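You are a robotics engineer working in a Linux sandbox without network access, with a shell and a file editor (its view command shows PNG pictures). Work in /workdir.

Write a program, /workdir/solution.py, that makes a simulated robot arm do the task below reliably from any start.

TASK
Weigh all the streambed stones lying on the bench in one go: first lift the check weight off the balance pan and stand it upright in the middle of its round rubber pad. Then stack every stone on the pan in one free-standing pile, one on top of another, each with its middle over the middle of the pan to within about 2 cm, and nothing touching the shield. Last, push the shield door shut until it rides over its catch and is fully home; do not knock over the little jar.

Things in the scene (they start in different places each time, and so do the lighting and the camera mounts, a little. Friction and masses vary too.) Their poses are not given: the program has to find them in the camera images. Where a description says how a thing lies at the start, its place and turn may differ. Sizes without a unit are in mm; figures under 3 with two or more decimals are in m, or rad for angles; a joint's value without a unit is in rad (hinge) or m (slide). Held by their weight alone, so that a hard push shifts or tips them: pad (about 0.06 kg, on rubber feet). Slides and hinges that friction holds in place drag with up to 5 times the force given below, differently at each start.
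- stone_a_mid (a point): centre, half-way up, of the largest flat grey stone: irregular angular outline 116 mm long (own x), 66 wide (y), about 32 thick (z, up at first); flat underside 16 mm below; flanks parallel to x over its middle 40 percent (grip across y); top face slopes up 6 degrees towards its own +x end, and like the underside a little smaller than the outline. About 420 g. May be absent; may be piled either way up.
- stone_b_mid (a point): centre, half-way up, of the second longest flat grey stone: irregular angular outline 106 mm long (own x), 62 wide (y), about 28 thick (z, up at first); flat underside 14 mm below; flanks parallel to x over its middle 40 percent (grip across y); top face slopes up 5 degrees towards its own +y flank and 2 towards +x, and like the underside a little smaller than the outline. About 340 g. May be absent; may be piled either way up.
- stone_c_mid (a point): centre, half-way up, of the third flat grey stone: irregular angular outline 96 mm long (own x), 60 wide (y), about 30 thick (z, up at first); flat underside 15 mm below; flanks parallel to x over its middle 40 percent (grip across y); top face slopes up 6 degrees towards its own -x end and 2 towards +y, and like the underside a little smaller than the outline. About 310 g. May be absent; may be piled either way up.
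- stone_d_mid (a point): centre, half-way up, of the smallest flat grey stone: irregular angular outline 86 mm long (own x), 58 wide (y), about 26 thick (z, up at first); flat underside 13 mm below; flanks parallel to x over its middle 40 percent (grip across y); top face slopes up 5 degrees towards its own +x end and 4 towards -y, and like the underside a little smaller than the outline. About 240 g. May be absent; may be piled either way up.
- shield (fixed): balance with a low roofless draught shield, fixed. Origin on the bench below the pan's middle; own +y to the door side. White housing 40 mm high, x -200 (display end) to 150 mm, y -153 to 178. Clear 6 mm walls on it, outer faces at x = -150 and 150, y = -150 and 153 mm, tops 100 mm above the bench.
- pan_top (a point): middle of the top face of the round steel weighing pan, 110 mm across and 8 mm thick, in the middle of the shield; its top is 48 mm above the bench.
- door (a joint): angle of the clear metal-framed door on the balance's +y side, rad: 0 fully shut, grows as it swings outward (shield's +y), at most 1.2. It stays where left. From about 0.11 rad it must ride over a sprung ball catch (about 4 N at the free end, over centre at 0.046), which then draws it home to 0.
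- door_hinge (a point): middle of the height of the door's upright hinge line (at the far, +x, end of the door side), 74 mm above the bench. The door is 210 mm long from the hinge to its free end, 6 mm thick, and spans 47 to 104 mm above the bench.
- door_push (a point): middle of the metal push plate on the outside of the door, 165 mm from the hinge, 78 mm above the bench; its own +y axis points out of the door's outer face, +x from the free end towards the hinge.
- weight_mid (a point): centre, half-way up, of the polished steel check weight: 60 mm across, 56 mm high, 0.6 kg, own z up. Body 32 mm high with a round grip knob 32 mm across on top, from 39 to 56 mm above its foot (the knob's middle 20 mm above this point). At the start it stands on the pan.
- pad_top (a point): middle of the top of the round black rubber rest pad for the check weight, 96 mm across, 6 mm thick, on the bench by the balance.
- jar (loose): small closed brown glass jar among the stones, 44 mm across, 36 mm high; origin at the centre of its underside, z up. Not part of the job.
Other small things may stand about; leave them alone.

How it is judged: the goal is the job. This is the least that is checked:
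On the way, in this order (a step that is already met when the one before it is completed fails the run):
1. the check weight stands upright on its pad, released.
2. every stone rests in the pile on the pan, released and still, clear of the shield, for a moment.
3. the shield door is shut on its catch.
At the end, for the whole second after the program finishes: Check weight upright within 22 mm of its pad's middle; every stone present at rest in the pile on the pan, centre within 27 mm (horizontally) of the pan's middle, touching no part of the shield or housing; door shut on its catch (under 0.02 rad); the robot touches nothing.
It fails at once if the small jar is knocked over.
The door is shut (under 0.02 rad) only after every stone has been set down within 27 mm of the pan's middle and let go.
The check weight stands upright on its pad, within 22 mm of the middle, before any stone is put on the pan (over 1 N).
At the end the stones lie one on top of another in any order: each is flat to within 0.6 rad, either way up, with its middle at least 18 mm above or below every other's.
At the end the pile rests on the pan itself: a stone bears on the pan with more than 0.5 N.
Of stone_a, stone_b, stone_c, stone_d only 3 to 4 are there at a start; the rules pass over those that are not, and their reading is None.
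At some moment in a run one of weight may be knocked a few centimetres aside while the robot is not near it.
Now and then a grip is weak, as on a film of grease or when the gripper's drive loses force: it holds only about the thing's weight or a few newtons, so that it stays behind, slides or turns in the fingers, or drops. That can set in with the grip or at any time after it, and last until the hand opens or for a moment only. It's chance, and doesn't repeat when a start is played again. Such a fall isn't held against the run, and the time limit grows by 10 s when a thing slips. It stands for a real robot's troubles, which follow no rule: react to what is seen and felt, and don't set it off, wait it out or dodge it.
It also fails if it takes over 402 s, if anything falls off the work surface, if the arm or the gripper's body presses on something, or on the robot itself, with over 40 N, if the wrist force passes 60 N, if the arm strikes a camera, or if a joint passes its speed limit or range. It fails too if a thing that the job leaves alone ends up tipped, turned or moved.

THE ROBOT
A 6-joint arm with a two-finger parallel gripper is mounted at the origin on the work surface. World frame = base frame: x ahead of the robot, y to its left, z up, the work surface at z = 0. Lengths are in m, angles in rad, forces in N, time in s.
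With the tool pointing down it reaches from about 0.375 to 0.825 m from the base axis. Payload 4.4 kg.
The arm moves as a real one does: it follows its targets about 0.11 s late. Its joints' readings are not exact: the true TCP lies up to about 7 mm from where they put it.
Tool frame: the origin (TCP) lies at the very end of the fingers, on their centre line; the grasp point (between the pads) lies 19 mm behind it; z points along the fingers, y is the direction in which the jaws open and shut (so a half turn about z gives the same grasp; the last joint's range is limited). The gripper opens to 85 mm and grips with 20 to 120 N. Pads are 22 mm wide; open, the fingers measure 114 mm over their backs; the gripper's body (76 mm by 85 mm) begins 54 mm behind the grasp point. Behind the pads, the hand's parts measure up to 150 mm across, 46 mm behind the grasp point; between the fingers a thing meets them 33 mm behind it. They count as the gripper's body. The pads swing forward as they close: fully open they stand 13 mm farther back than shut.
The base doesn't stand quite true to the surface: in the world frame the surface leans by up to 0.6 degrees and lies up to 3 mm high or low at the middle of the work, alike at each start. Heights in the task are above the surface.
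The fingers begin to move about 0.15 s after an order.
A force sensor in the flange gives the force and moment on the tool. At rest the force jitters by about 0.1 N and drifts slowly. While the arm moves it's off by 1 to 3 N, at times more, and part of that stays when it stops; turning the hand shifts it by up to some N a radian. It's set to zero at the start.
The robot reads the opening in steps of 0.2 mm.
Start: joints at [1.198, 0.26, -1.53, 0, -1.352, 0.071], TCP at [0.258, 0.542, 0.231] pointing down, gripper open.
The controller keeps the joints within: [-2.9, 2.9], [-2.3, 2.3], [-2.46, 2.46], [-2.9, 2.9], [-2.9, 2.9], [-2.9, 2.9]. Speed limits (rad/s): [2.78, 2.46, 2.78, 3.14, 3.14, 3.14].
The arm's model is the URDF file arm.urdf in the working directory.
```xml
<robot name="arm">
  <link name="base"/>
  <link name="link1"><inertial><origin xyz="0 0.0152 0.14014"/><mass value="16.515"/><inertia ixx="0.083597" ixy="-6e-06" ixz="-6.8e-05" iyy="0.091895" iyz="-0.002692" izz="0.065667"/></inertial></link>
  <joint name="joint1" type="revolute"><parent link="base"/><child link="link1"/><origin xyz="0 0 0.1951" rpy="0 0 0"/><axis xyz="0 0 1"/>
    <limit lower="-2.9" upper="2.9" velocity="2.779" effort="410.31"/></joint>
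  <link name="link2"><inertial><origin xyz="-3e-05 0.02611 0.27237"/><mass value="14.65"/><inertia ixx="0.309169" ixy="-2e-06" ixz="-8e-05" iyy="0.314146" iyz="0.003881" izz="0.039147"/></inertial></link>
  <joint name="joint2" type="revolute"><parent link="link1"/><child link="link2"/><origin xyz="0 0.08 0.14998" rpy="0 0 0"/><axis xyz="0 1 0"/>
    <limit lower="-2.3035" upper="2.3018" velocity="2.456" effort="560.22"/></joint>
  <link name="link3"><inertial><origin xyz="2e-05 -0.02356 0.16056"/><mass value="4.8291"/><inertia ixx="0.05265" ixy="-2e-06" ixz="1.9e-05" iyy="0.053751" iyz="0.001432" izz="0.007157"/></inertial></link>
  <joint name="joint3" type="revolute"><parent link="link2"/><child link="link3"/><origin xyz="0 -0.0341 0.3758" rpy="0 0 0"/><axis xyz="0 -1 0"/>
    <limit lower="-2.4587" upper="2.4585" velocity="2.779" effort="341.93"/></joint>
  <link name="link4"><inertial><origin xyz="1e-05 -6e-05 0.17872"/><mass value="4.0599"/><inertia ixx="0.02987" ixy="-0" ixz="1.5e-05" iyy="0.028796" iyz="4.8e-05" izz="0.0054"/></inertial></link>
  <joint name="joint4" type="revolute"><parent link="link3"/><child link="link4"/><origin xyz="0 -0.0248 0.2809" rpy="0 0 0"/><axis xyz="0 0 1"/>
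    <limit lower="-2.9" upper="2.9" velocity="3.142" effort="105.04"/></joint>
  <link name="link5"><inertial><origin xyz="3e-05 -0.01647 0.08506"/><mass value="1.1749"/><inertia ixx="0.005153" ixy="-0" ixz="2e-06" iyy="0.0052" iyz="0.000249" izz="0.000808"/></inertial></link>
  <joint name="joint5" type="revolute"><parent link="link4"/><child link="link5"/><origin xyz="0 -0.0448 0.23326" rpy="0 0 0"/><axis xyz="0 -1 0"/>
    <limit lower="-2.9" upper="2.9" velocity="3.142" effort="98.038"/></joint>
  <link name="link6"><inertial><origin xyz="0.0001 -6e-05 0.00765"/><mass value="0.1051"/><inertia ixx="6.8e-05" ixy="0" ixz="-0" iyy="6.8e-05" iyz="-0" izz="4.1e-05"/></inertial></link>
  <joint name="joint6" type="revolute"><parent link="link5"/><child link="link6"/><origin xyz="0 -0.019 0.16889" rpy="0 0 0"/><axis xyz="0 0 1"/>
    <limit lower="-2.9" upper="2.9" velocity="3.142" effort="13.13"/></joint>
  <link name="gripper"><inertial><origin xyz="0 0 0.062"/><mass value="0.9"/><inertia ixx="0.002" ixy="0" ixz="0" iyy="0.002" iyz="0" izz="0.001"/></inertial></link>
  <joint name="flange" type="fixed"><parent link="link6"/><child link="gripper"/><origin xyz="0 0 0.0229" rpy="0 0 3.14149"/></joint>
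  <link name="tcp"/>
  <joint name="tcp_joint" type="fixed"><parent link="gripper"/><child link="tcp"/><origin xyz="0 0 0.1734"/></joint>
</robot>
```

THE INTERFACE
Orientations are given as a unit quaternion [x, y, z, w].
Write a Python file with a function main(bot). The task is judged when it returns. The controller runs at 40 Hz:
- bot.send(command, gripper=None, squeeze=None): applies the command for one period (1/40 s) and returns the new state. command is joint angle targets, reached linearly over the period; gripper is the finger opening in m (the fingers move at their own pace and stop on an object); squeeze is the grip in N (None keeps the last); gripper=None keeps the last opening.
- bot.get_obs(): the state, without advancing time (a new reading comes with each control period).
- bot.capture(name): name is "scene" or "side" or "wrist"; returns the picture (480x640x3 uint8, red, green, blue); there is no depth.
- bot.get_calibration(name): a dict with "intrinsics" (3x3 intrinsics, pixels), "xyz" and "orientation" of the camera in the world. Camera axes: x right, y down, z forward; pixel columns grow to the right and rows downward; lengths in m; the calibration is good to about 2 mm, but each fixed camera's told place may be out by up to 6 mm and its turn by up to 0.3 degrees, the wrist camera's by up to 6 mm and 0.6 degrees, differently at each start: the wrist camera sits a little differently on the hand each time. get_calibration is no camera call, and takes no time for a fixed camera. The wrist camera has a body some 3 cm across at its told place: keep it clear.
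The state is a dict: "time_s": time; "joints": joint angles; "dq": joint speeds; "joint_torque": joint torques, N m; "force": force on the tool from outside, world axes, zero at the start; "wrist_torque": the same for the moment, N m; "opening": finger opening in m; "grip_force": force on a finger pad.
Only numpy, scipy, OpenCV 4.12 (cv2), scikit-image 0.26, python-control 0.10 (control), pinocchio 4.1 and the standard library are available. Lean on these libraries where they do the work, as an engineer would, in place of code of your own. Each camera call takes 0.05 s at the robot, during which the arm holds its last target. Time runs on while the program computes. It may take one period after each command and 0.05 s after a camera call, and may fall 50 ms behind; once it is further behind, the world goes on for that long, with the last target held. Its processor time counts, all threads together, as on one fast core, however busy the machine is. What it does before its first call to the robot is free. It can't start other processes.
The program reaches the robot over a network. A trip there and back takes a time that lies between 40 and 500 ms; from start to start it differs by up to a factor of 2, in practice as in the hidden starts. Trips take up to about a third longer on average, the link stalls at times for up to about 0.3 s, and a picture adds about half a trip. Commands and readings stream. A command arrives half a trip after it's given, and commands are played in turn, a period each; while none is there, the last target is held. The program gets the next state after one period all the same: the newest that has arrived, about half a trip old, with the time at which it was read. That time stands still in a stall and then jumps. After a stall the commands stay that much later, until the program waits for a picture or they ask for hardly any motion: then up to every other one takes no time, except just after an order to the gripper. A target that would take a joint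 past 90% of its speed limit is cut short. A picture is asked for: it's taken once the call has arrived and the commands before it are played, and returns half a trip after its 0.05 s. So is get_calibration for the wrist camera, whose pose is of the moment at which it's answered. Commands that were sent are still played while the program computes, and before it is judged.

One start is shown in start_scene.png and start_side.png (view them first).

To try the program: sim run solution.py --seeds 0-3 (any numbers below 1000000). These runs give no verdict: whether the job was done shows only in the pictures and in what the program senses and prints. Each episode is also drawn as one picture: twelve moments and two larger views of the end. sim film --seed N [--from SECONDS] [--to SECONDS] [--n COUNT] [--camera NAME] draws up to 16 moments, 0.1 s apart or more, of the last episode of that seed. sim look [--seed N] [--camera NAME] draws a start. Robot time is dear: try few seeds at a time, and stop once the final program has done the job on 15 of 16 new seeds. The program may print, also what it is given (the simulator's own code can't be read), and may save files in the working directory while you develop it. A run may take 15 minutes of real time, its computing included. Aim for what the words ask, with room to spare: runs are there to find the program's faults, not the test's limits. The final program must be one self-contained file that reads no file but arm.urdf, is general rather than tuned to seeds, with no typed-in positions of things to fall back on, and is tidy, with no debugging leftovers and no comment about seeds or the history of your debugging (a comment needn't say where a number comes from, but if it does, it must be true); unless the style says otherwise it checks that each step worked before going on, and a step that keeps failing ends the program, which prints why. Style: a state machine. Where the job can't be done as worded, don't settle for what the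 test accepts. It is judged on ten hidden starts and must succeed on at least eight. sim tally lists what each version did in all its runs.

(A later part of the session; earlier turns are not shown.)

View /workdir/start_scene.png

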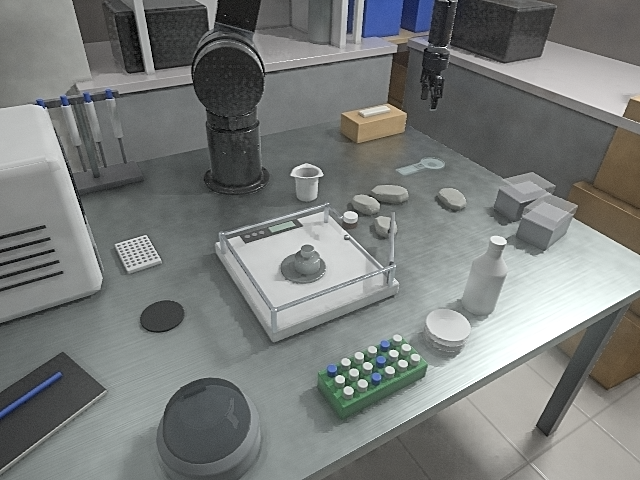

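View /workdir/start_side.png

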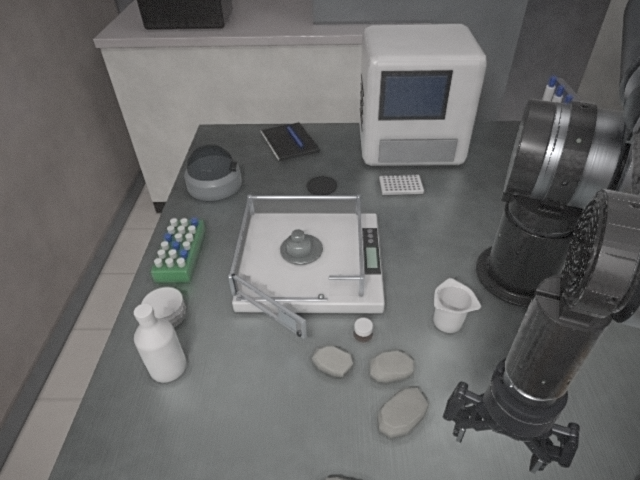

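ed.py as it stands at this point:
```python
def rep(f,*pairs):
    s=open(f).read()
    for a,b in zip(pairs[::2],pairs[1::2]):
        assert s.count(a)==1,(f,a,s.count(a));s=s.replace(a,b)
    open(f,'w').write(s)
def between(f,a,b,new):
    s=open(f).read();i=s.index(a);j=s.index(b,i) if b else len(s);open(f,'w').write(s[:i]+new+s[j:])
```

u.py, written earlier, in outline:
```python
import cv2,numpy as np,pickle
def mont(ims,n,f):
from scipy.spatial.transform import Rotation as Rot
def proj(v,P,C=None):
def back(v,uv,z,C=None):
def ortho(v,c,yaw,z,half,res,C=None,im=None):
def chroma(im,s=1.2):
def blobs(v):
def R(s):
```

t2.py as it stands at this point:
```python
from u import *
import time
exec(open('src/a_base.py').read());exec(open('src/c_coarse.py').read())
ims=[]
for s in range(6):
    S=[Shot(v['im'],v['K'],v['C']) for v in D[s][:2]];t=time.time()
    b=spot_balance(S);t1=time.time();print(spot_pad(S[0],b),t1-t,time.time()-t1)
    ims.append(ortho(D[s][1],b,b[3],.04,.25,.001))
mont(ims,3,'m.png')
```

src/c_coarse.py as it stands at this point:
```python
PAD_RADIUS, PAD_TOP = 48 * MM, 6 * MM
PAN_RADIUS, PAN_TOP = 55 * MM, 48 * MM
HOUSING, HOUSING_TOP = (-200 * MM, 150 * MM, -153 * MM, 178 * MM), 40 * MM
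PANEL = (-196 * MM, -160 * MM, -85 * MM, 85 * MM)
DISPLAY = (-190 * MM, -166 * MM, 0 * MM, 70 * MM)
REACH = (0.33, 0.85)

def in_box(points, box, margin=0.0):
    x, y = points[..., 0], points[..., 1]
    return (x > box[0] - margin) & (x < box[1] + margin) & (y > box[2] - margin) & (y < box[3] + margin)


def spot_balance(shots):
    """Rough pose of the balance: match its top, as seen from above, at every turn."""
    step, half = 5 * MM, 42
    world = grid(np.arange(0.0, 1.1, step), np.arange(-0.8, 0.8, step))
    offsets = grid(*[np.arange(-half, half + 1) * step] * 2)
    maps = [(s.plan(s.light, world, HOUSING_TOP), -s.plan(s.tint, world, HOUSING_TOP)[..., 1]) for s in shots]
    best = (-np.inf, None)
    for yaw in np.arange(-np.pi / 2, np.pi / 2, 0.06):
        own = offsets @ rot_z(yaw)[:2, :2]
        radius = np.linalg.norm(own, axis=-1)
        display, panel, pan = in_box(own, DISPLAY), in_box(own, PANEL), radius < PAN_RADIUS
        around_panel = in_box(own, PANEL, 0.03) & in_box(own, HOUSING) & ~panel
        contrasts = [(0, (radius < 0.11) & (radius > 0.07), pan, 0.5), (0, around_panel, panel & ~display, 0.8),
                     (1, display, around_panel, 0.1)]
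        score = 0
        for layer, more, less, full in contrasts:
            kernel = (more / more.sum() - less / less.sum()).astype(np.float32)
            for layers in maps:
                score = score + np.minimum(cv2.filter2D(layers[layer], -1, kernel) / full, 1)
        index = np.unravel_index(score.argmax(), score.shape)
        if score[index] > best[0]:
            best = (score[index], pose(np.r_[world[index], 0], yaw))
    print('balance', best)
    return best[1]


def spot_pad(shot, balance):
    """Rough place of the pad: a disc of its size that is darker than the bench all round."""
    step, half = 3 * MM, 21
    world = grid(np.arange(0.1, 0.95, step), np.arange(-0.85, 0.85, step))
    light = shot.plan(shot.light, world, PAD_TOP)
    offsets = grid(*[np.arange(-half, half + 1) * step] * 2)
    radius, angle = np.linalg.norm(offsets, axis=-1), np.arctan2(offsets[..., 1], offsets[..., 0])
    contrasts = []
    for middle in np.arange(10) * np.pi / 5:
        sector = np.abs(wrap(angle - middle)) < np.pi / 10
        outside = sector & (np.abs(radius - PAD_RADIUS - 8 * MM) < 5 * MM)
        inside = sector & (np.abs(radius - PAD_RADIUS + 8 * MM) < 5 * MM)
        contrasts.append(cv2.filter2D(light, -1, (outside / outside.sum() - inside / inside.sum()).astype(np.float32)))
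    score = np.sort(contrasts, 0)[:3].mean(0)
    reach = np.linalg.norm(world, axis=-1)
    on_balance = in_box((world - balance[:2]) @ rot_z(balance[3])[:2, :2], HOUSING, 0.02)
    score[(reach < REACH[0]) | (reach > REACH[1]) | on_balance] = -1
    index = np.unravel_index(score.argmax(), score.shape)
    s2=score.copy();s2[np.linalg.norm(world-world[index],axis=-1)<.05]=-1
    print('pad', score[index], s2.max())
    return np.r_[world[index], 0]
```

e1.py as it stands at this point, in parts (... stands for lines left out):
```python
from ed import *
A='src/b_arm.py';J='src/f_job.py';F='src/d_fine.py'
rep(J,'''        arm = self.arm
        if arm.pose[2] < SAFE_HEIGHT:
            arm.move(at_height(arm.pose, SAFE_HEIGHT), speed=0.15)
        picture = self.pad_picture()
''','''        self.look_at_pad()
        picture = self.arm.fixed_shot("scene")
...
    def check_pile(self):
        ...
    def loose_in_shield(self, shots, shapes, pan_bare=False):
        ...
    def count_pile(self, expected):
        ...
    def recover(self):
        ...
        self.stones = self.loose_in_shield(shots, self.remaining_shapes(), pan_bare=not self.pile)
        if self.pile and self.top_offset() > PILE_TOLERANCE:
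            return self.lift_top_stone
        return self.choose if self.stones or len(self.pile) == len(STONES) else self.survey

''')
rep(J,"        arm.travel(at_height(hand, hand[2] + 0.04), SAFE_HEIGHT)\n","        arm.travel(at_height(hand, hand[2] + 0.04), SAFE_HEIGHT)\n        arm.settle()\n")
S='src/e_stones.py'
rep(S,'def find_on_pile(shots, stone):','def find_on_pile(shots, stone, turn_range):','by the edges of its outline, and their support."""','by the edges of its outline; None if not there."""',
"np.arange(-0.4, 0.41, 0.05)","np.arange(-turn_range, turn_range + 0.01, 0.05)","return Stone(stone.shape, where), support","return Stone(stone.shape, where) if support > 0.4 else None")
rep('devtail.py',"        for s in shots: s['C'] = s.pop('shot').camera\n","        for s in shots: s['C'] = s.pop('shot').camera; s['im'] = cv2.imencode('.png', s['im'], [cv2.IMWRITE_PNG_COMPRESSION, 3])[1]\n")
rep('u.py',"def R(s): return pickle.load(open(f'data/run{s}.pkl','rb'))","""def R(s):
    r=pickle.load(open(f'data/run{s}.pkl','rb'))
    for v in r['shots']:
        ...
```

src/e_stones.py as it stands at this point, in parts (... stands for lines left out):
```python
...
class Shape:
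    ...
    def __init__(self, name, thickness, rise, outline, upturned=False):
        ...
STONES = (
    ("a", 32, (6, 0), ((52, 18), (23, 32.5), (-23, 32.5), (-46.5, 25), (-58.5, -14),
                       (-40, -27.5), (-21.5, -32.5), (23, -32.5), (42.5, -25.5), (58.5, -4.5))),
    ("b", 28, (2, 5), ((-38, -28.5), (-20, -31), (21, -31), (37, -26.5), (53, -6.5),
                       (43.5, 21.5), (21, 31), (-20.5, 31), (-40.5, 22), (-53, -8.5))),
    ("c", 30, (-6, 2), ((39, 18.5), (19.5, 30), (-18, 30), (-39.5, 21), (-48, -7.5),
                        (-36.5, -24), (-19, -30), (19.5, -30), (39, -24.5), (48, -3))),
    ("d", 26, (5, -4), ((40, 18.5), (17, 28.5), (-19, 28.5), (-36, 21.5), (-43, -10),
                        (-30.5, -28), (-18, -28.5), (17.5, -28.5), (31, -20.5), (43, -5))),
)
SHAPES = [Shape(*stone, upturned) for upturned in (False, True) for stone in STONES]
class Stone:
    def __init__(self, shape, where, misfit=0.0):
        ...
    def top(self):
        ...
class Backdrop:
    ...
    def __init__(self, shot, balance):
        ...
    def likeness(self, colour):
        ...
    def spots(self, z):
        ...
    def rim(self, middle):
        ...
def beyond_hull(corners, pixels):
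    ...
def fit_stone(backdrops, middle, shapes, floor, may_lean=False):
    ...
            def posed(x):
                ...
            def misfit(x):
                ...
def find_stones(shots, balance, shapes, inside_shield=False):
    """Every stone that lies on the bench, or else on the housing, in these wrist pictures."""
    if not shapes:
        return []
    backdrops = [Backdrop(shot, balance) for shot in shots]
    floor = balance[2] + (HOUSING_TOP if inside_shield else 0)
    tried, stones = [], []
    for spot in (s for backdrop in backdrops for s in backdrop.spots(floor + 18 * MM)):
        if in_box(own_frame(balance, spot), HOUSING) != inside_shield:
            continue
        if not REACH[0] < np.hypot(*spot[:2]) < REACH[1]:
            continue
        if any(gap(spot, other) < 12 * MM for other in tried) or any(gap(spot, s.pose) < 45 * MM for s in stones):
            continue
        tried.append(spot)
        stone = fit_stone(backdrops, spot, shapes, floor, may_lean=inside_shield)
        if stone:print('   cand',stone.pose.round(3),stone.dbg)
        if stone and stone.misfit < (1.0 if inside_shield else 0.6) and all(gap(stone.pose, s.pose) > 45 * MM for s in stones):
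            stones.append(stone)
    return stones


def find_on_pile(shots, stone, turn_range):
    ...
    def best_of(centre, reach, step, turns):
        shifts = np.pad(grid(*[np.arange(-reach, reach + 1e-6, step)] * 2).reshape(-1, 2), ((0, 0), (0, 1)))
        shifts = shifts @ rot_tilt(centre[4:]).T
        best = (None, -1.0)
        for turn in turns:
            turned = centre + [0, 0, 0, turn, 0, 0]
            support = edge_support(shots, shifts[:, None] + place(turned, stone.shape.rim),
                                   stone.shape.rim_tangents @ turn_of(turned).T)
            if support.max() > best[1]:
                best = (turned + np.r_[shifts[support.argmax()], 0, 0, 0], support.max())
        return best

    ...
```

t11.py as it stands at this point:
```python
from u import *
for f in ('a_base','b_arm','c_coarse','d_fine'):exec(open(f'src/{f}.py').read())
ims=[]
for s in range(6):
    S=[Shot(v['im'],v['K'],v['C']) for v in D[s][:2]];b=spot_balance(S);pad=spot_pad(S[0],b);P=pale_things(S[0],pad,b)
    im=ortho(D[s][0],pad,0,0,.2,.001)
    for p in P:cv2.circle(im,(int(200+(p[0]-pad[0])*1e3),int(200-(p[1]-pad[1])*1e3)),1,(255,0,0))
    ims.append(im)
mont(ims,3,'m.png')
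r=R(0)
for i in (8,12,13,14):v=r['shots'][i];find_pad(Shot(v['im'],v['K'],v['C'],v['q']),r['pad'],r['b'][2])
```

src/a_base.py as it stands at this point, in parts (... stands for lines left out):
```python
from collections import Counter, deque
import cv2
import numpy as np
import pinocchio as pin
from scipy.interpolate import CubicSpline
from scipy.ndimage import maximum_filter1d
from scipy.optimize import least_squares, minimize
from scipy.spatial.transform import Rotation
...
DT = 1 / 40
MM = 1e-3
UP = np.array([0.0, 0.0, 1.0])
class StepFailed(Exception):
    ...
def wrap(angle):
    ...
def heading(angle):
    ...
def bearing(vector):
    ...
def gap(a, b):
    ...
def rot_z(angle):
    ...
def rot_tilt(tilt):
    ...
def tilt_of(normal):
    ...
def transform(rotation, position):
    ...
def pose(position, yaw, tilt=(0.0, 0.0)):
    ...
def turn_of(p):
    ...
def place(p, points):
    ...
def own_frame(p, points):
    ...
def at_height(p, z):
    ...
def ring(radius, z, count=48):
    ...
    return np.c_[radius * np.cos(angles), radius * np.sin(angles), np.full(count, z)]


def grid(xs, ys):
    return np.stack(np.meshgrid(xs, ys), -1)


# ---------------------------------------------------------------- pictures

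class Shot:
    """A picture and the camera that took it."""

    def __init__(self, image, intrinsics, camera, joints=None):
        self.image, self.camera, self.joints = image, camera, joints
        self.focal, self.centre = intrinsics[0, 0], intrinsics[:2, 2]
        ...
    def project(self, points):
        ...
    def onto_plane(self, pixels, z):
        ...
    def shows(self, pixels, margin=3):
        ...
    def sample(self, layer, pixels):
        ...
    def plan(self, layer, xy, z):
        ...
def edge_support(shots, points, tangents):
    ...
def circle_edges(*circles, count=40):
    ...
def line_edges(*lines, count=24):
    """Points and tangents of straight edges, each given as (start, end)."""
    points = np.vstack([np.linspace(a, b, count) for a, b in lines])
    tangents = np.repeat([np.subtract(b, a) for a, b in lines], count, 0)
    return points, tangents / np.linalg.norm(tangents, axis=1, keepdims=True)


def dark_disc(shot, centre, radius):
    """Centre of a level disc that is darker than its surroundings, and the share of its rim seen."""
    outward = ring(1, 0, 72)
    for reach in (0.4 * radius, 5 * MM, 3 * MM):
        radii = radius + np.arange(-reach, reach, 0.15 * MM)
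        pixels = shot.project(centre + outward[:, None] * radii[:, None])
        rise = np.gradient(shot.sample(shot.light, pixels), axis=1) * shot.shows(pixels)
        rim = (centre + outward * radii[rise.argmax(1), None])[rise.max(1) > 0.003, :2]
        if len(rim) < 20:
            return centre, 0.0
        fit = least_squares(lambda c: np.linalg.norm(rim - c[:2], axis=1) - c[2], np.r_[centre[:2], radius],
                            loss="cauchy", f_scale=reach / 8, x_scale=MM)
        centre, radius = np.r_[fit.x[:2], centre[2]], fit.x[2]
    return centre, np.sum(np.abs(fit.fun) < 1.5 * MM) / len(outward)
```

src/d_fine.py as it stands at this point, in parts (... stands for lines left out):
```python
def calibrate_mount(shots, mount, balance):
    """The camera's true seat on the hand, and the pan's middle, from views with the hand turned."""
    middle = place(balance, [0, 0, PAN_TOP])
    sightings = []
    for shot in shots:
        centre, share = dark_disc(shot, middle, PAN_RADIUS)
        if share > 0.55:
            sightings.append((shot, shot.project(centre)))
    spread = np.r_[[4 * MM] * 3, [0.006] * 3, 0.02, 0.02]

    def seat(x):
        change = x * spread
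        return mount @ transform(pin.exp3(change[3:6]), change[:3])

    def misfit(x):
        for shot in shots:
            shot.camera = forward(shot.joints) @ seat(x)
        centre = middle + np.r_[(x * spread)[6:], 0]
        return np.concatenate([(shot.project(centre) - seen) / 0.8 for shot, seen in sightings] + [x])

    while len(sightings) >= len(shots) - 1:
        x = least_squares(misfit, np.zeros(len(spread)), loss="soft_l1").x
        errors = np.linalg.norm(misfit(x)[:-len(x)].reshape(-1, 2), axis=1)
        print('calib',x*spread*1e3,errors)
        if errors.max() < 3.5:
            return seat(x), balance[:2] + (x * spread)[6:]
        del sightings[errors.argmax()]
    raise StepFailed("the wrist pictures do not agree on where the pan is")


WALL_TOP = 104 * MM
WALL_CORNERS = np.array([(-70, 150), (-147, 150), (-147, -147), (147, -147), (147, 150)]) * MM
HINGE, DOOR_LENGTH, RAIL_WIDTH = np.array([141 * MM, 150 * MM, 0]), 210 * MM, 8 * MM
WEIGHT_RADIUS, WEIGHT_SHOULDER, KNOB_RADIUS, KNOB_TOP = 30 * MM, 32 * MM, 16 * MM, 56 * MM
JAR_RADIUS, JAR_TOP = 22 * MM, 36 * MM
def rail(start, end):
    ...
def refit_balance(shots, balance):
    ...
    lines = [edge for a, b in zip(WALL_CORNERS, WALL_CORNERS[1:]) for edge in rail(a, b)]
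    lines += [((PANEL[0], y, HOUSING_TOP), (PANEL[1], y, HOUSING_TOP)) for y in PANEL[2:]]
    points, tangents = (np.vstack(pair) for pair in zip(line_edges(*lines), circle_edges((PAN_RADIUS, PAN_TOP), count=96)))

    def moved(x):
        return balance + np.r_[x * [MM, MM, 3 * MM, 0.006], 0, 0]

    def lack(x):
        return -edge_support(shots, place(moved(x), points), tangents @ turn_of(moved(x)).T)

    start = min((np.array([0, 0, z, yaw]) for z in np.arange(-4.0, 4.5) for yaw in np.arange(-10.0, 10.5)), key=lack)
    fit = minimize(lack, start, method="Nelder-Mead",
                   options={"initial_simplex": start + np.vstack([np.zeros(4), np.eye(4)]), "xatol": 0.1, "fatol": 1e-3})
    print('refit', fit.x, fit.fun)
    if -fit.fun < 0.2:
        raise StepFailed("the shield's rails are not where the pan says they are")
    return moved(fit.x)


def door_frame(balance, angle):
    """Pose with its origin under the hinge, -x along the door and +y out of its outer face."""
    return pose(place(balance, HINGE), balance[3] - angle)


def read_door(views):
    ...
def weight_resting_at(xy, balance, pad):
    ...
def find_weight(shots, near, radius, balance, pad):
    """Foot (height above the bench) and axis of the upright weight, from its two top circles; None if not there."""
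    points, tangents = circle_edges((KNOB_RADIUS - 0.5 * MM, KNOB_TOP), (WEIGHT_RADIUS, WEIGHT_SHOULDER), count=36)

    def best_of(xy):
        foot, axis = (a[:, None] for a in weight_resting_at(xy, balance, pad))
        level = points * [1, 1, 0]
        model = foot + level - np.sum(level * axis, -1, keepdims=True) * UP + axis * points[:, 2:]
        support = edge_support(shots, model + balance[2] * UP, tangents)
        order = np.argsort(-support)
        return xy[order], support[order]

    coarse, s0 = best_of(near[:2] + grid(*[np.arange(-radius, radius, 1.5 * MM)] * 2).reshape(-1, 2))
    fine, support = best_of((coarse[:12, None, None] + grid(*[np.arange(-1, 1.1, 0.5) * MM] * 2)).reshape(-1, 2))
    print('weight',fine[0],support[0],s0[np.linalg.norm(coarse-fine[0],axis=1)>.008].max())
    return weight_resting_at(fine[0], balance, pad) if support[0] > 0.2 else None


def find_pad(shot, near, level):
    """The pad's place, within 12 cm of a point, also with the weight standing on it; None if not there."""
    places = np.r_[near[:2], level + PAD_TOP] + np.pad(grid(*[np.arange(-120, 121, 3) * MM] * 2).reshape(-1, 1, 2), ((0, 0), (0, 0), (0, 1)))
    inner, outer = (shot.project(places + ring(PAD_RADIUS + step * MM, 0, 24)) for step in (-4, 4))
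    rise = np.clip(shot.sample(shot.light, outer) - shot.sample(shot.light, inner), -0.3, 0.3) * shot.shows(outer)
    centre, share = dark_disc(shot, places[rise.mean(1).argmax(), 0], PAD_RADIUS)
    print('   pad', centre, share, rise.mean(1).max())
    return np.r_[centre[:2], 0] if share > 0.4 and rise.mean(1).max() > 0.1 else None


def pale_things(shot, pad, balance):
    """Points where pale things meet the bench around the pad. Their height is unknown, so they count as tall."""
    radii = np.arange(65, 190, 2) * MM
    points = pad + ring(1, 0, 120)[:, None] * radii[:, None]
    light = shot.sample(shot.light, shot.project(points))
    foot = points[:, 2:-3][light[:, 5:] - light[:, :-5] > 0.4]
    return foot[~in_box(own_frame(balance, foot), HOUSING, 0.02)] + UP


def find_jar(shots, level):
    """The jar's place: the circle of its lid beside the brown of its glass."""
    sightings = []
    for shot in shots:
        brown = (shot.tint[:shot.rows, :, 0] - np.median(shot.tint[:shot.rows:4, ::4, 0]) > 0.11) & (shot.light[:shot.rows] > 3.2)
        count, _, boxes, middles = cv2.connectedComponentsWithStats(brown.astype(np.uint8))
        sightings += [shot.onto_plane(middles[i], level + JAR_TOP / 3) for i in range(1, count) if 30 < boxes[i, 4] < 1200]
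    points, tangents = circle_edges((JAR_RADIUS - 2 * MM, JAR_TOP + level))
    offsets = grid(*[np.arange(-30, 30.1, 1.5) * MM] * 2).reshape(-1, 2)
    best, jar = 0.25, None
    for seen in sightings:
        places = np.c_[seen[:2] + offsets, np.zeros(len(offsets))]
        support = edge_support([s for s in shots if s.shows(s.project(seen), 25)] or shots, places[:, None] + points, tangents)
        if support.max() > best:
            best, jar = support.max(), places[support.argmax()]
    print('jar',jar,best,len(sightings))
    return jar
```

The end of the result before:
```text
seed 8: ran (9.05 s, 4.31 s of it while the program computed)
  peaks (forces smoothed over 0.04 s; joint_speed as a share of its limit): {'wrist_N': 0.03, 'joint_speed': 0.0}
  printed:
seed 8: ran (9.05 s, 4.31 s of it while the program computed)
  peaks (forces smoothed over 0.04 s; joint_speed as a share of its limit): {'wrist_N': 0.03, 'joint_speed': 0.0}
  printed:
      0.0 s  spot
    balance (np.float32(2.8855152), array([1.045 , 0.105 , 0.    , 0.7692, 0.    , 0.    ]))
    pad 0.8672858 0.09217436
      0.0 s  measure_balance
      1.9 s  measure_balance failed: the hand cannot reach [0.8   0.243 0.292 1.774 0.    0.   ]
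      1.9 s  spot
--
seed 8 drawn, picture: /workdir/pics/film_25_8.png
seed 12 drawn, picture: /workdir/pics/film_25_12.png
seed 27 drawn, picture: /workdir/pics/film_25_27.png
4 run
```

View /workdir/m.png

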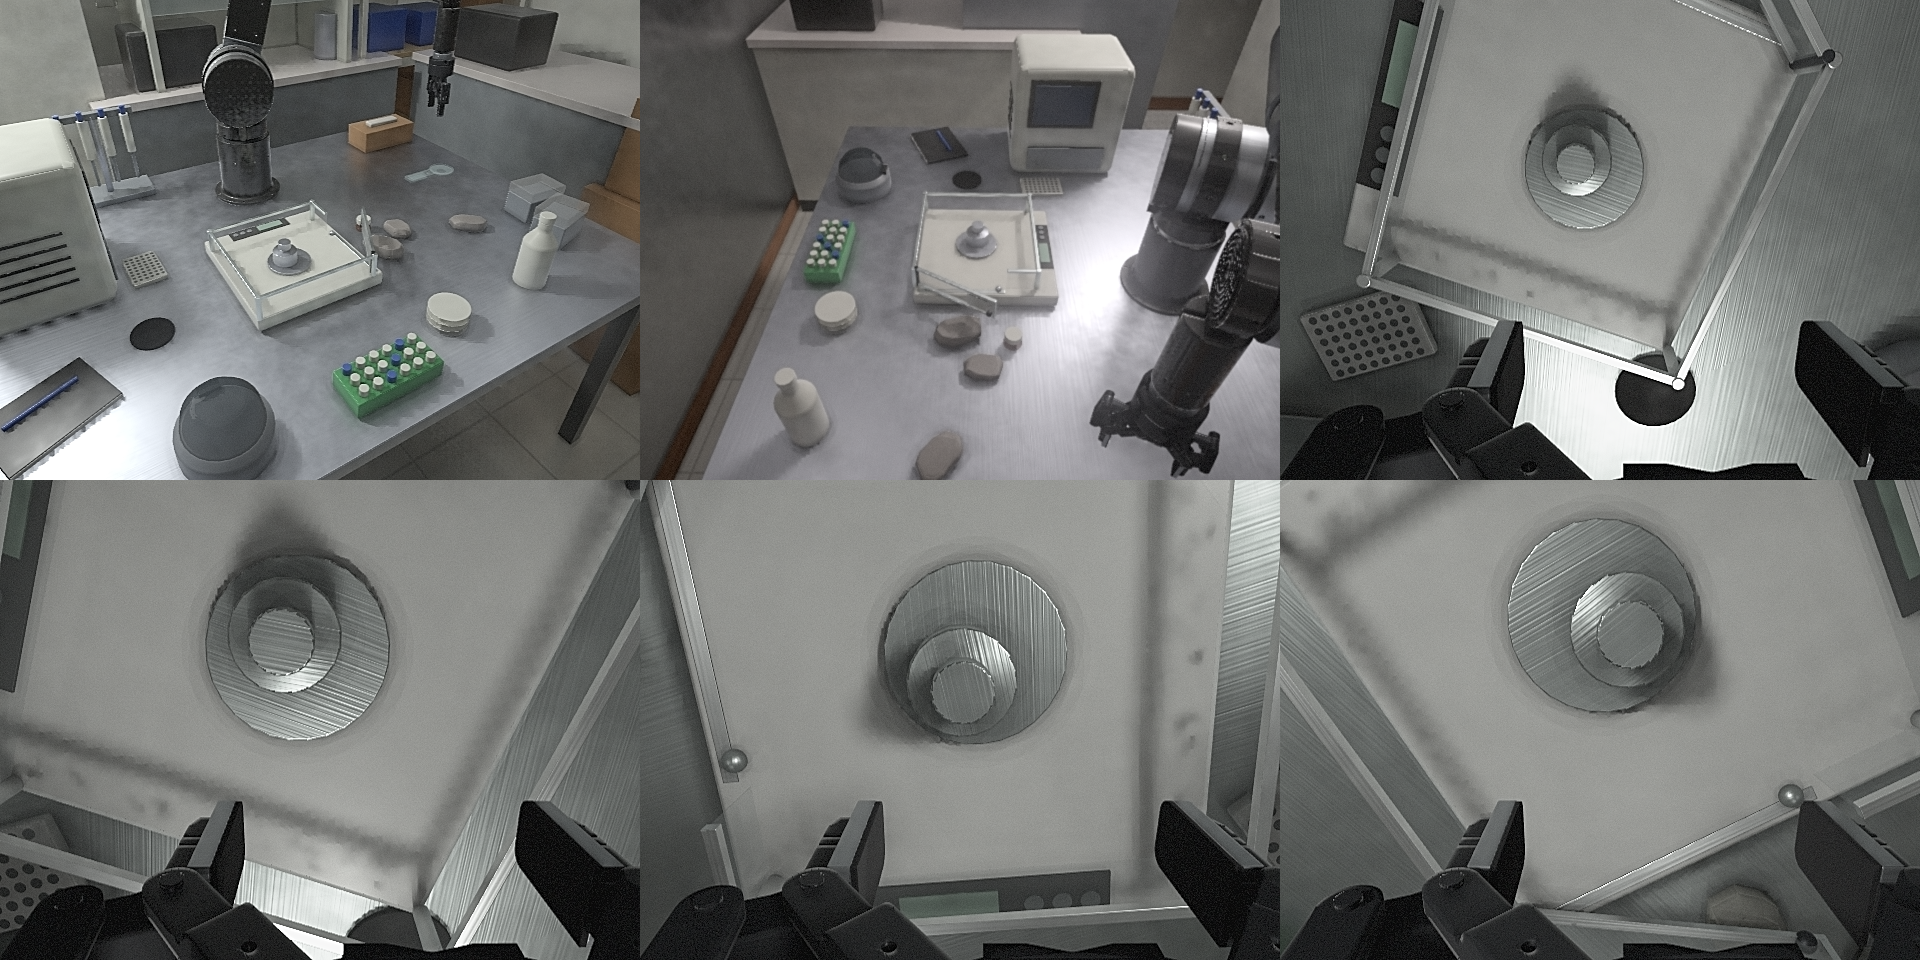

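```bash
cd /workdir; mkdir -p fx; cat > p3.py <<'E'
import numpy as np,pickle
from scipy.spatial.transform import Rotation as Rot
def main(bot):
    out=[]
    for n in ('scene','side'):
        c=bot.get_calibration(n);C=np.eye(4);C[:3,:3]=Rot.from_quat(c['orientation']).as_matrix();C[:3,3]=c['xyz'];out.append(dict(im=bot.capture(n),K=c['intrinsics'],C=C))
    k=int(out[0]['C'][0,3]*1e6);pickle.dump(out,open(f'fx/k{k}.pkl','wb'));print('KEY',k)
E
sim run p3.py --seeds 6-45 > p3.txt; python - <<'P'
import re,os
for l in open('p3.txt'):
    m=re.match(r'seed (\d+):',l)
    if m:s=m[1]
    m=re.search(r'KEY (\d+)',l)
    if m:os.rename(f'fx/k{m[1]}.pkl',f'fx/{s}.pkl')
from ed import *
between('src/c_coarse.py','def spot_balance(','def spot_pad','''def within_reach(points):
    radius = np.linalg.norm(points[..., :2], axis=-1)
    return (radius > REACH[0]) & (radius < REACH[1])


def spot_balance(shots):
    """Rough pose of the balance: match its display, black panel, white top and pan, as seen from above."""
    step, half = 5 * MM, 42
    world = grid(np.arange(0.0, 1.0, step), np.arange(-0.8, 0.8, step))
    offsets = grid(*[np.arange(-half, half + 1) * step] * 2)
    maps = []
    for shot in shots:
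        light, green = shot.plan(shot.light, world, HOUSING_TOP), -shot.plan(shot.tint, world, HOUSING_TOP)[..., 1]
        rough = np.minimum(np.abs(light - cv2.blur(light, (7, 7))), 0.15)
        maps.append((light, np.where(green < 0.3, green, 0), rough))
    best = (-np.inf, None);allsc=[]
    for yaw in np.arange(-np.pi / 2, np.pi / 2, 0.06):
        own = offsets @ rot_z(yaw)[:2, :2]
        radius = np.linalg.norm(own, axis=-1)
        display, panel, pan = in_box(own, DISPLAY), in_box(own, PANEL), radius < PAN_RADIUS
        white = in_box(own, PANEL, 0.03) & in_box(own, HOUSING) & ~panel
        around_pan = (radius > 0.075) & (radius < 0.105)
        # Layer, where it should be high, where low, and the difference that earns the full score.
        contrasts = ((0, white, panel & ~display, 0.6), (1, display, white, 0.08),
                     (0, around_pan, pan, 0.5), (2, np.abs(radius - PAN_RADIUS) < 0.01, around_pan, 0.08))
        score = np.where(within_reach(world), 0.0, -np.inf)
        for layer, more, less, full in contrasts:
            kernel = (more / more.sum() - less / less.sum()).astype(np.float32)
            for layers in maps:
                score += np.clip(cv2.filter2D(layers[layer], -1, kernel) / full, -0.3, 1)
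        index = np.unravel_index(score.argmax(), score.shape)
        allsc.append(score)
        if score[index] > best[0]:
            best = (score[index], pose(np.r_[world[index], 0], yaw))
    print('balance', best, np.max(allsc,0)[np.linalg.norm(world-best[1][:2],axis=-1)>.05].max())
    return best[1]


''')
rep('src/c_coarse.py','''    reach = np.linalg.norm(world, axis=-1)
''','',"(reach < REACH[0]) | (reach > REACH[1]) |","~within_reach(world) |")
rep('src/e_stones.py',"REACH[0] < np.hypot(*spot[:2]) < REACH[1]","within_reach(spot)")
P
cat > t13.py <<'E'
from u import *
for f in ('a_base','b_arm','c_coarse','d_fine'):exec(open(f'src/{f}.py').read())
ims=[]
for s in range(6,46):
    V=pickle.load(open(f'fx/{s}.pkl','rb'));S=[Shot(v['im'],v['K'],v['C']) for v in V];print(s,end=' ');b=spot_balance(S);print(spot_pad(S[0],b))
    im=ortho(V[1],b,b[3],.04,.22,.002);cv2.circle(im,(110,110),27,(255,0,0));cv2.rectangle(im,(12,68),(30,152),(255,0,0));ims.append(im)
mont(ims,8,'m.png')
E
python t13.py | paste - - - | sed 's/np.float64//;s/array//;s/0\.     *,//g' | cut -c1-220
```

View /workdir/m.png

```text
6 balance ((5.617020398378372), ([ 0.45  , -0.16  ,   -0.0108,    0.    ])) 3.1112998025491834	pad 1.2197601 0.12598467	[ 0.487 -0.43   0.   ]
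7 balance ((5.819703102111816), ([ 0.51  , -0.21  ,   -0.1308,    0.    ])) 2.6853152553085238	pad 0.55472285 0.085597634	[ 0.466 -0.526  0.   ]
8 balance ((4.259823709726334), ([ 0.49  , -0.09  ,    0.0492,    0.    ])) 2.50046425499022	pad 0.85382295 0.09123436	[ 0.529 -0.445  0.   ]
9 balance ((5.230253040790558), ([ 0.495 , -0.08  ,    0.1692,    0.    ])) 2.820809432771057	pad 0.76085544 0.32804808	[ 0.574 -0.412  0.   ]
10 balance ((5.233450025320053), ([ 0.52  , -0.065 ,   -0.0708,    0.    ])) 2.636340754106641	pad 0.6095384 0.07517317	[ 0.571 -0.331  0.   ]
11 balance ((5.527604401111603), ([ 0.43  , -0.225 ,   -0.4308,    0.    ])) 2.9037057710811496	pad 1.606773 0.0699017	[ 0.46  -0.487  0.   ]
12 balance ((5.023439317941666), ([ 0.435 , -0.16  ,   -0.2508,    0.    ])) 3.4058320932090282	pad 0.71156806 0.054779917	[ 0.55  -0.415  0.   ]
13 balance ((6.4506800174713135), ([ 0.55  , -0.015 ,   -0.0108,    0.    ])) 3.0393843594938517	pad 0.781534 0.10317186	[ 0.499 -0.322  0.   ]
14 balance ((6.081973850727081), ([ 0.52  , -0.155 ,    0.1092,    0.    ])) 3.0760567039251328	pad 0.47948298 0.02931823	[ 0.442 -0.394  0.   ]
15 balance ((6.102089077234268), ([ 0.53  , -0.035 ,    0.0492,    0.    ])) 3.0812590569257736	pad 0.7250864 0.036215965	[ 0.451 -0.319  0.   ]
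16 balance ((5.4702984392642975), ([ 0.515 , -0.105 ,   -0.0708,    0.    ])) 2.783250770997256	pad 0.63015884 0.053611796	[ 0.574 -0.4    0.   ]
17 balance ((7.04938280582428), ([ 0.535 , -0.15  ,   -0.0108,    0.    ])) 3.330537274479866	pad 0.6909487 0.15765892	[ 0.496 -0.409  0.   ]
18 balance ((5.3813596069812775), ([ 0.51  , -0.165 ,   -0.2508,    0.    ])) 3.039215413853526	pad 1.0271921 0.078549005	[ 0.532 -0.454  0.   ]
19 balance ((5.618854492902756), ([ 0.445 , -0.095 ,    0.0492,    0.    ])) 2.973894410766661	pad 0.5466512 0.06292539	[ 0.577 -0.406  0.   ]
20 balance ((6.339189887046814), ([ 0.485 , -0.19  ,   -0.0708,    0.    ])) 2.9234689250588417	pad 1.3831615 0.071224876	[ 0.46  -0.475  0.   ]
21 balance ((6.46040266752243), ([ 0.455 , -0.115 ,   -0.1308,    0.    ])) 2.7361914147622883	pad 0.53091663 0.06688354	[ 0.577 -0.361  0.   ]
22 balance ((5.101924240589142), ([ 0.57  , -0.13  ,    0.1092,    0.    ])) 2.9483618261292577	pad 0.6125281 0.062018186	[ 0.433 -0.379  0.   ]
23 balance ((6.542730808258057), ([ 0.515 , -0.2   ,   -0.2508,    0.    ])) 3.1399068906903267	pad 0.49011064 0.057709645	[ 0.493 -0.418  0.   ]
24 balance ((6.655578374862671), ([ 0.48  , -0.215 ,   -0.1308,    0.    ])) 3.4287688126787543	pad 0.7282303 0.114446975	[ 0.49  -0.433  0.   ]
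25 balance ((6.176825374364853), ([ 0.515 , -0.21  ,   -0.0108,    0.    ])) 2.9383813440799713	pad 0.60084045 0.0415201	[ 0.454 -0.487  0.   ]
26 balance ((6.1138381361961365), ([ 0.58  , -0.155 ,   -0.0108,    0.    ])) 3.140973635017872	pad 1.2395277 0.13813002	[ 0.469 -0.382  0.   ]
27 balance ((5.919905066490173), ([ 0.56  , -0.04  ,    0.2292,    0.    ])) 3.097648337483406	pad 0.8702858 0.053981107	[ 0.484 -0.523  0.   ]
28 balance ((5.891377508640289), ([ 0.54  , -0.17  ,   -0.3108,    0.    ])) 2.828362099826336	pad 0.5340302 0.03921381	[ 0.454 -0.493  0.   ]
29 balance ((5.346931904554367), ([ 0.515 , -0.19  ,   -0.1308,    0.    ])) 2.872459219302982	pad 0.9002306 0.06735157	[ 0.526 -0.502  0.   ]
30 balance ((5.562990844249725), ([ 0.45  , -0.115 ,   -0.0108,    0.    ])) 3.263430578284897	pad 0.70723915 0.058842536	[ 0.532 -0.448  0.   ]
31 balance ((6.12107115983963), ([ 0.56  , -0.13  ,    0.0492,    0.    ])) 2.964376140385866	pad 0.76750237 0.09330692	[ 0.487 -0.394  0.   ]
32 balance ((6.675054669380188), ([ 0.485 , -0.175 ,   -0.0708,    0.    ])) 3.3903332439658698	pad 0.67855006 0.19654334	[ 0.508 -0.391  0.   ]
33 balance ((5.557760268449783), ([ 0.52  , -0.215 ,   -0.1308,    0.    ])) 2.93187477812171	pad 0.6989944 0.1211962	[ 0.457 -0.439  0.   ]
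34 balance ((6.086392283439636), ([ 0.53  , -0.2   ,   -0.1308,    0.    ])) 2.7100492492318153	pad 0.4515808 0.033503164	[ 0.481 -0.445  0.   ]
35 balance ((5.845962107181549), ([ 0.515 , -0.225 ,    0.1092,    0.    ])) 2.8459071069955826	pad 1.2233268 0.09162841	[ 0.469 -0.466  0.   ]
36 balance ((6.410424828529358), ([ 0.43  , -0.24  ,   -0.3708,    0.    ])) 2.681479735299945	pad 0.63025373 0.04898632	[ 0.493 -0.499  0.   ]
37 balance ((5.978832900524139), ([ 0.475 , -0.09  ,   -0.0108,    0.    ])) 2.64487262070179	pad 0.53552604 0.12062479	[ 0.493 -0.502  0.   ]
38 balance ((5.7604754865169525), ([ 0.535 , -0.275 ,   -0.0708,    0.    ])) 2.947874897159636	pad 0.7790759 0.065487124	[ 0.451 -0.511  0.   ]
39 balance ((4.809072047472), ([ 0.495 , -0.215 ,   -0.3108,    0.    ])) 2.9623185098171234	pad 0.596355 0.0474097	[ 0.541 -0.457  0.   ]
40 balance ((6.778208494186401), ([ 0.555 , -0.025 ,    0.1092,    0.    ])) 3.3337838500738144	pad 0.57467604 0.093243	[ 0.388 -0.37   0.   ]
41 balance ((5.930350422859192), ([ 0.52  , -0.155 ,    0.1092,    0.    ])) 3.891388922929764	pad 0.53881425 0.042784054	[ 0.511 -0.379  0.   ]
42 balance ((6.914930522441864), ([ 0.47  , -0.245 ,   -0.1308,    0.    ])) 3.0303743295371532	pad 0.60679775 0.049384695	[ 0.52  -0.478  0.   ]
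43 balance ((4.9004245698452), ([ 0.6   , -0.04  ,    0.2892,    0.    ])) 2.977000158280134	pad 0.42572346 0.11678789	[ 0.448 -0.439  0.   ]
44 balance ((5.629950225353241), ([ 0.59  , -0.185 ,    0.1692,    0.    ])) 3.0409329645335674	pad 0.8515957 0.11837194	[ 0.466 -0.472  0.   ]
45 balance ((5.635915398597717), ([ 0.52  , -0.075 ,    0.2292,    0.    ])) 2.7905127480626106	pad 0.94022053 0.17917828	[ 0.52  -0.445  0.   ]
```

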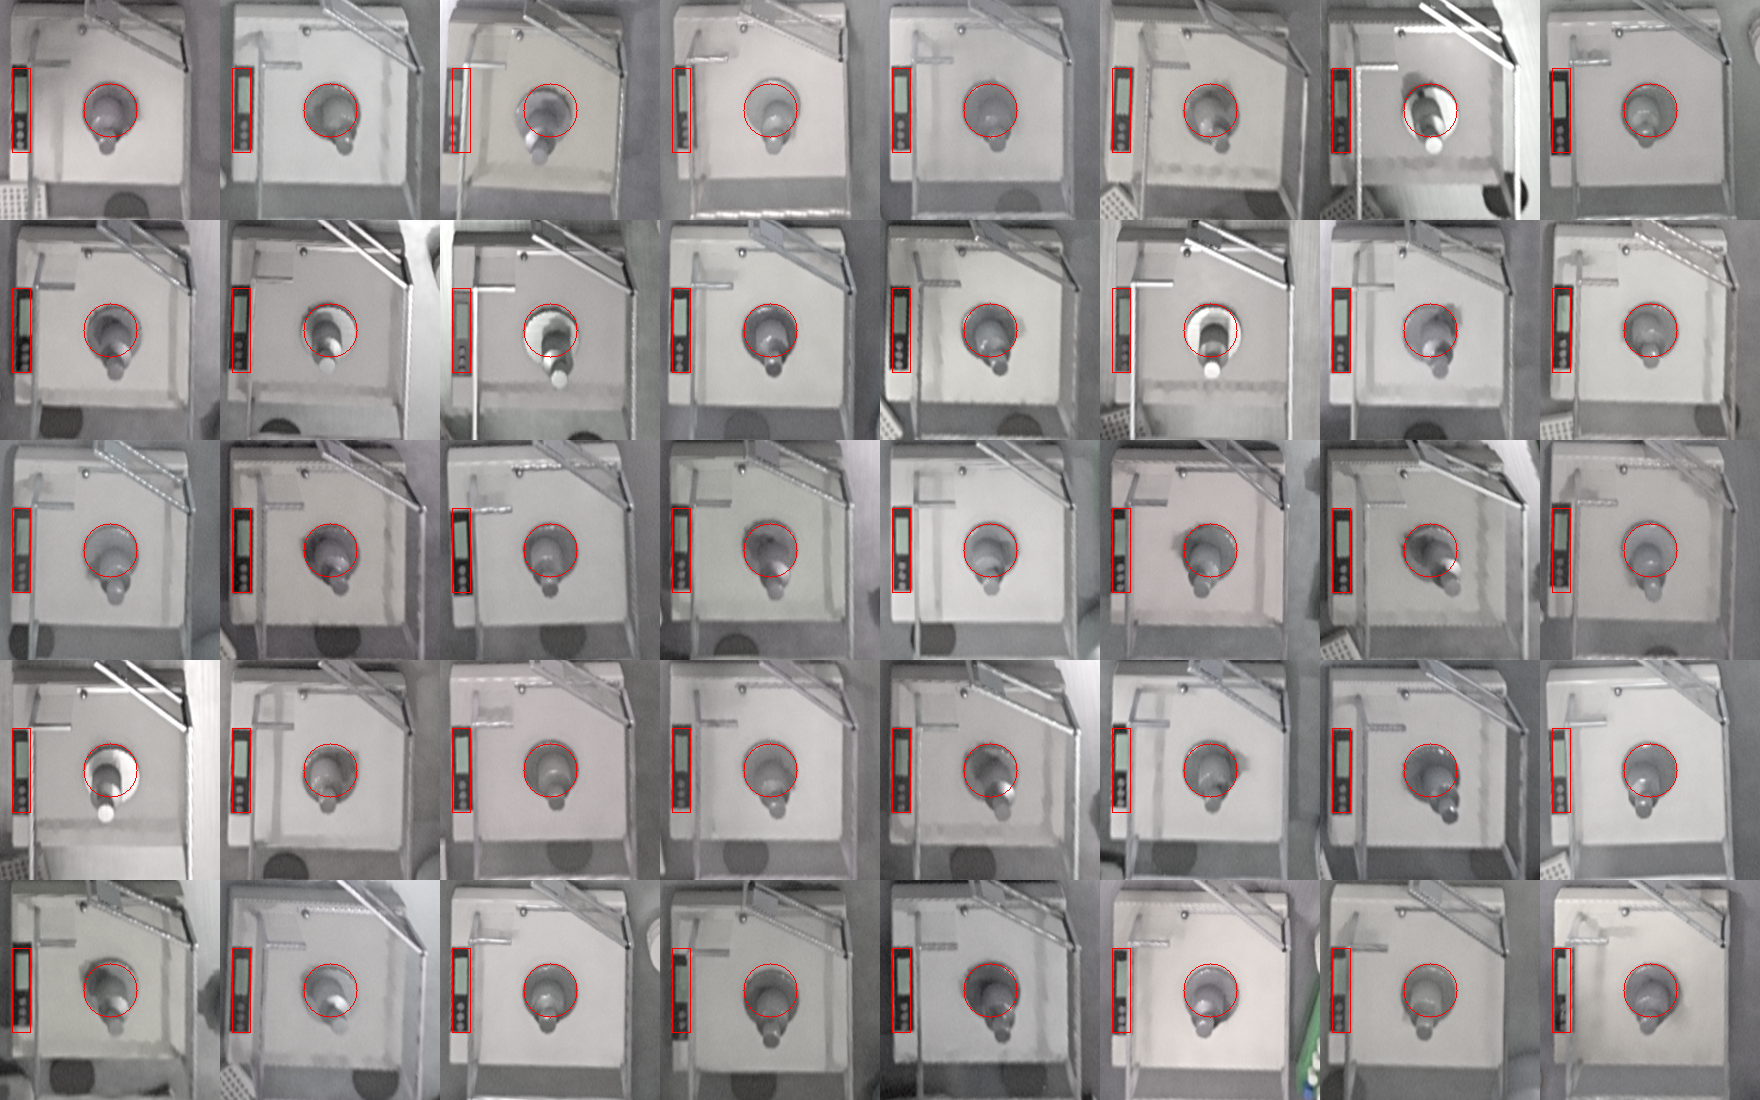

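```bash
cd /workdir; python - <<'E'
from ed import *
between('src/a_base.py','def dark_disc(',None,'''def find_circle(shot, near, radius, reach):
    """Centre of a level circle of about this radius near a point, and the support of its edge."""
    points, tangents = circle_edges((1.0, 0.0), count=72)
    shifts = level_grid(reach, 1.5 * MM)
    sizes = radius + np.array([-1.5, 0, 1.5]) * MM
    support = np.array([edge_support([shot], near + shifts[:, None] + size * points, tangents) for size in sizes])
    size, shift = np.unravel_index(support.argmax(), support.shape)
    start = np.r_[shifts[shift, :2], sizes[size]] / MM
    x, best = climb(lambda x: edge_support([shot], near + MM * (np.r_[x[:2], 0] + x[2] * points), tangents), start)
    return near + MM * np.r_[x[:2], 0], best
''')
rep('src/a_base.py','''# ---------------------------------------------------------------- pictures
''','''def level_grid(reach, step):
    """A list of level shifts that covers a square."""
    return np.pad(grid(*[np.arange(-reach, reach + step / 2, step)] * 2).reshape(-1, 2), ((0, 0), (0, 1)))


def climb(score, start):
    """The peak of a score near a start, for parameters that matter in steps of about 1."""
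    simplex = start + np.vstack([np.zeros(len(start)), 0.7 * np.eye(len(start))])
    fit = minimize(lambda x: -score(x), start, method="Nelder-Mead",
                   options={"initial_simplex": simplex, "xatol": 0.05, "fatol": 1e-3})
    return fit.x, -fit.fun


# ---------------------------------------------------------------- pictures
''')
F='src/d_fine.py'
rep(F,'''        centre, share = dark_disc(shot, middle, PAN_RADIUS)
        if share > 0.55:''','''        centre, support = find_circle(shot, middle, PAN_RADIUS, 30 * MM)
        print('   pan', round(support, 2), end='')
        if support > 0.3:''')
between(F,'    def lack(x):','def door_frame','''    def support(x):
        return edge_support(shots, place(moved(x), points), tangents @ turn_of(moved(x)).T)

    start = max((np.array([0, 0, z, yaw]) for z in np.arange(-4.0, 4.5) for yaw in np.arange(-22.0, 22.5)), key=support)
    x, best = climb(support, start)
    print('refit', x, best)
    if best < 0.25:
        raise StepFailed("the shield's rails are not where the pan says they are")
    return moved(x)


''')
between(F,'    places = np.r_[near[:2], level + PAD_TOP]','def pale_things','''    places = np.r_[near[:2], level + PAD_TOP] + level_grid(0.12, 3 * MM)
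    inner, outer = (shot.project(places[:, None] + ring(PAD_RADIUS + step * MM, 0, 24)) for step in (-4, 4))
    rise = np.clip(shot.sample(shot.light, outer) - shot.sample(shot.light, inner), -0.3, 0.3) * shot.shows(outer)
    centre, support = find_circle(shot, places[rise.mean(1).argmax()], PAD_RADIUS, 4.5 * MM)
    print('   pad', centre, support, rise.mean(1).max())
    return np.r_[centre[:2], 0] if support > 0.3 and rise.mean(1).max() > 0.1 else None


''')
rep(F,'''    offsets = grid(*[np.arange(-30, 30.1, 1.5) * MM] * 2).reshape(-1, 2)
''','',"places = np.c_[seen[:2] + offsets, np.zeros(len(offsets))]","places = np.r_[seen[:2], 0] + level_grid(30 * MM, 1.5 * MM)",
"near[:2] + grid(*[np.arange(-radius, radius, 1.5 * MM)] * 2).reshape(-1, 2)","near[:2] + level_grid(radius, 1.5 * MM)[:, :2]",
"(coarse[:12, None, None] + grid(*[np.arange(-1, 1.1, 0.5) * MM] * 2))","(coarse[:12, None] + level_grid(MM, 0.5 * MM)[:, :2])")
rep('src/e_stones.py','''        shifts = np.pad(grid(*[np.arange(-reach, reach + 1e-6, step)] * 2).reshape(-1, 2), ((0, 0), (0, 1)))
        shifts = shifts @ rot_tilt(centre[4:]).T
''','''        shifts = level_grid(reach, step) @ rot_tilt(centre[4:]).T
''')
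rep('src/c_coarse.py',"    return best[1]\n",'''    if best[0] < 3.5:
        raise StepFailed("the balance is not to be seen")
    return best[1]
''',"    return np.r_[world[index], 0]\n",'''    if score[index] < 0.2:
        raise StepFailed("the pad is not to be seen")
    return np.r_[world[index], 0]
''')
E
cat > t14.py <<'E'
from u import *
import time
for f in ('a_base','b_arm','c_coarse','d_fine'):exec(open(f'src/{f}.py').read())
for s in (0,3,6,12,27,31):
    r=R(s);V=r['shots'];b=spot_balance([Shot(v['im'],v['K'],v['C']) for v in V[:2]]);M=Cc[0]['M'];t=time.time()
    S=[Shot(v['im'],v['K'],forward(v['q'])@M,v['q']) for v in V[2:7]];M,b[:2]=calibrate_mount(S,M,b);refit_balance([S[0],S[-1]],b);print(time.time()-t)
    for v in V[8:13]:
        if np.linalg.norm(v['C'][:2,3]-r['pad'][:2])<.16 or v['q'] is None:find_pad(Shot(v['im'],v['K'],v['C'],v['q']),r['pad'],0)
E
python t14.py | grep -v ^bal
```

```text
   pan 0.83   pan 0.72   pan 0.77   pan 0.76   pan 0.8calib [-2.8363 -3.534  -0.4943  1.4491  4.7638  0.6438 -1.0773 -1.4875] [2.726  1.7886 0.5761 0.2347 2.4329]
refit [ 0.0133  0.7068 -2.6445 -1.1006] 0.5876683772020732
0.29665040969848633
   pad [ 0.4833 -0.4921  0.006 ] 0.9592961540222207 0.3
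   pad [ 0.5002 -0.5401  0.006 ] 0.574488088019553 0.21850802
   pad [ 0.4978 -0.5418  0.006 ] 0.794378508478419 0.24024825
   pan 0.8   pan 0.69   pan 0.76   pan 0.75   pan 0.8calib [-1.3077 -1.7789 -0.5255 -3.4872  2.8044  0.4164 -5.4336  2.347 ] [2.5312 0.6674 0.422  0.6647 0.5343]
refit [-0.2603 -0.2235 -1.2124 -2.1603] 0.5516679208121849
0.29456257820129395
   pad [ 0.3929 -0.3418  0.006 ] 0.7514459918640972 0.22862719
   pad [ 0.38   -0.3392  0.006 ] 0.9074144489711965 0.275
   pan 0.76   pan 0.74   pan 0.77   pan 0.69   pan 0.62calib [-0.0188  0.7755  0.4114  8.7647 -8.1652 -0.8779 -6.1157 -0.0266] [1.298  1.3248 2.028  2.1702 2.4145]
refit [-0.4582 -1.2321 -1.8411 -3.2344] 0.5318035142685636
0.308931827545166
   pad [ 0.4753 -0.4296  0.006 ] 0.9433151923188574 0.3
   pan 0.76   pan 0.68   pan 0.68   pan 0.64   pan 0.62calib [ -0.252   -0.9944  -0.3446  -7.4219  -0.301   -0.0625 -11.2101  -1.1463] [0.7255 0.6084 1.8417 2.8483 0.6919]
refit [ 0.5057 -1.8827 -0.9959 -4.4301] 0.5070010688490502
0.31290340423583984
   pad [ 0.531  -0.4144  0.006 ] 0.9537633781889355 0.3
   pan 0.83   pan 0.7   pan 0.71   pan 0.72   pan 0.83calib [ -1.7319  -0.2898   0.0607  -1.4375 -10.6894  -0.9931  -1.658   -8.396 ] [2.3141 2.1348 2.8563 0.9457 0.5137]
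refit [ 1.2208 -0.218  -2.615  -3.8064] 0.5669525981010403
0.31392598152160645
   pad [ 0.4653 -0.5254  0.006 ] 0.9679589663902344 0.3
   pan 0.81   pan 0.7   pan 0.7   pan 0.73   pan 0.82calib [-4.574   0.934   0.2365 -3.6734 -7.1252 -0.8244 -3.0129 -3.5046] [0.6174 0.4295 0.6468 0.1232 1.2737]
refit [-0.3946  0.6321 -2.0765 -7.6217] 0.5591152471162313
0.31051111221313477
   pad [ 0.4805 -0.3922  0.006 ] 0.9282037806376293 0.3
   pad [ 0.4217 -0.4191  0.006 ] 0.7530867739632158 0.23513754
   pad [ 0.4179 -0.4142  0.006 ] 0.8629383740073173 0.29477975
```

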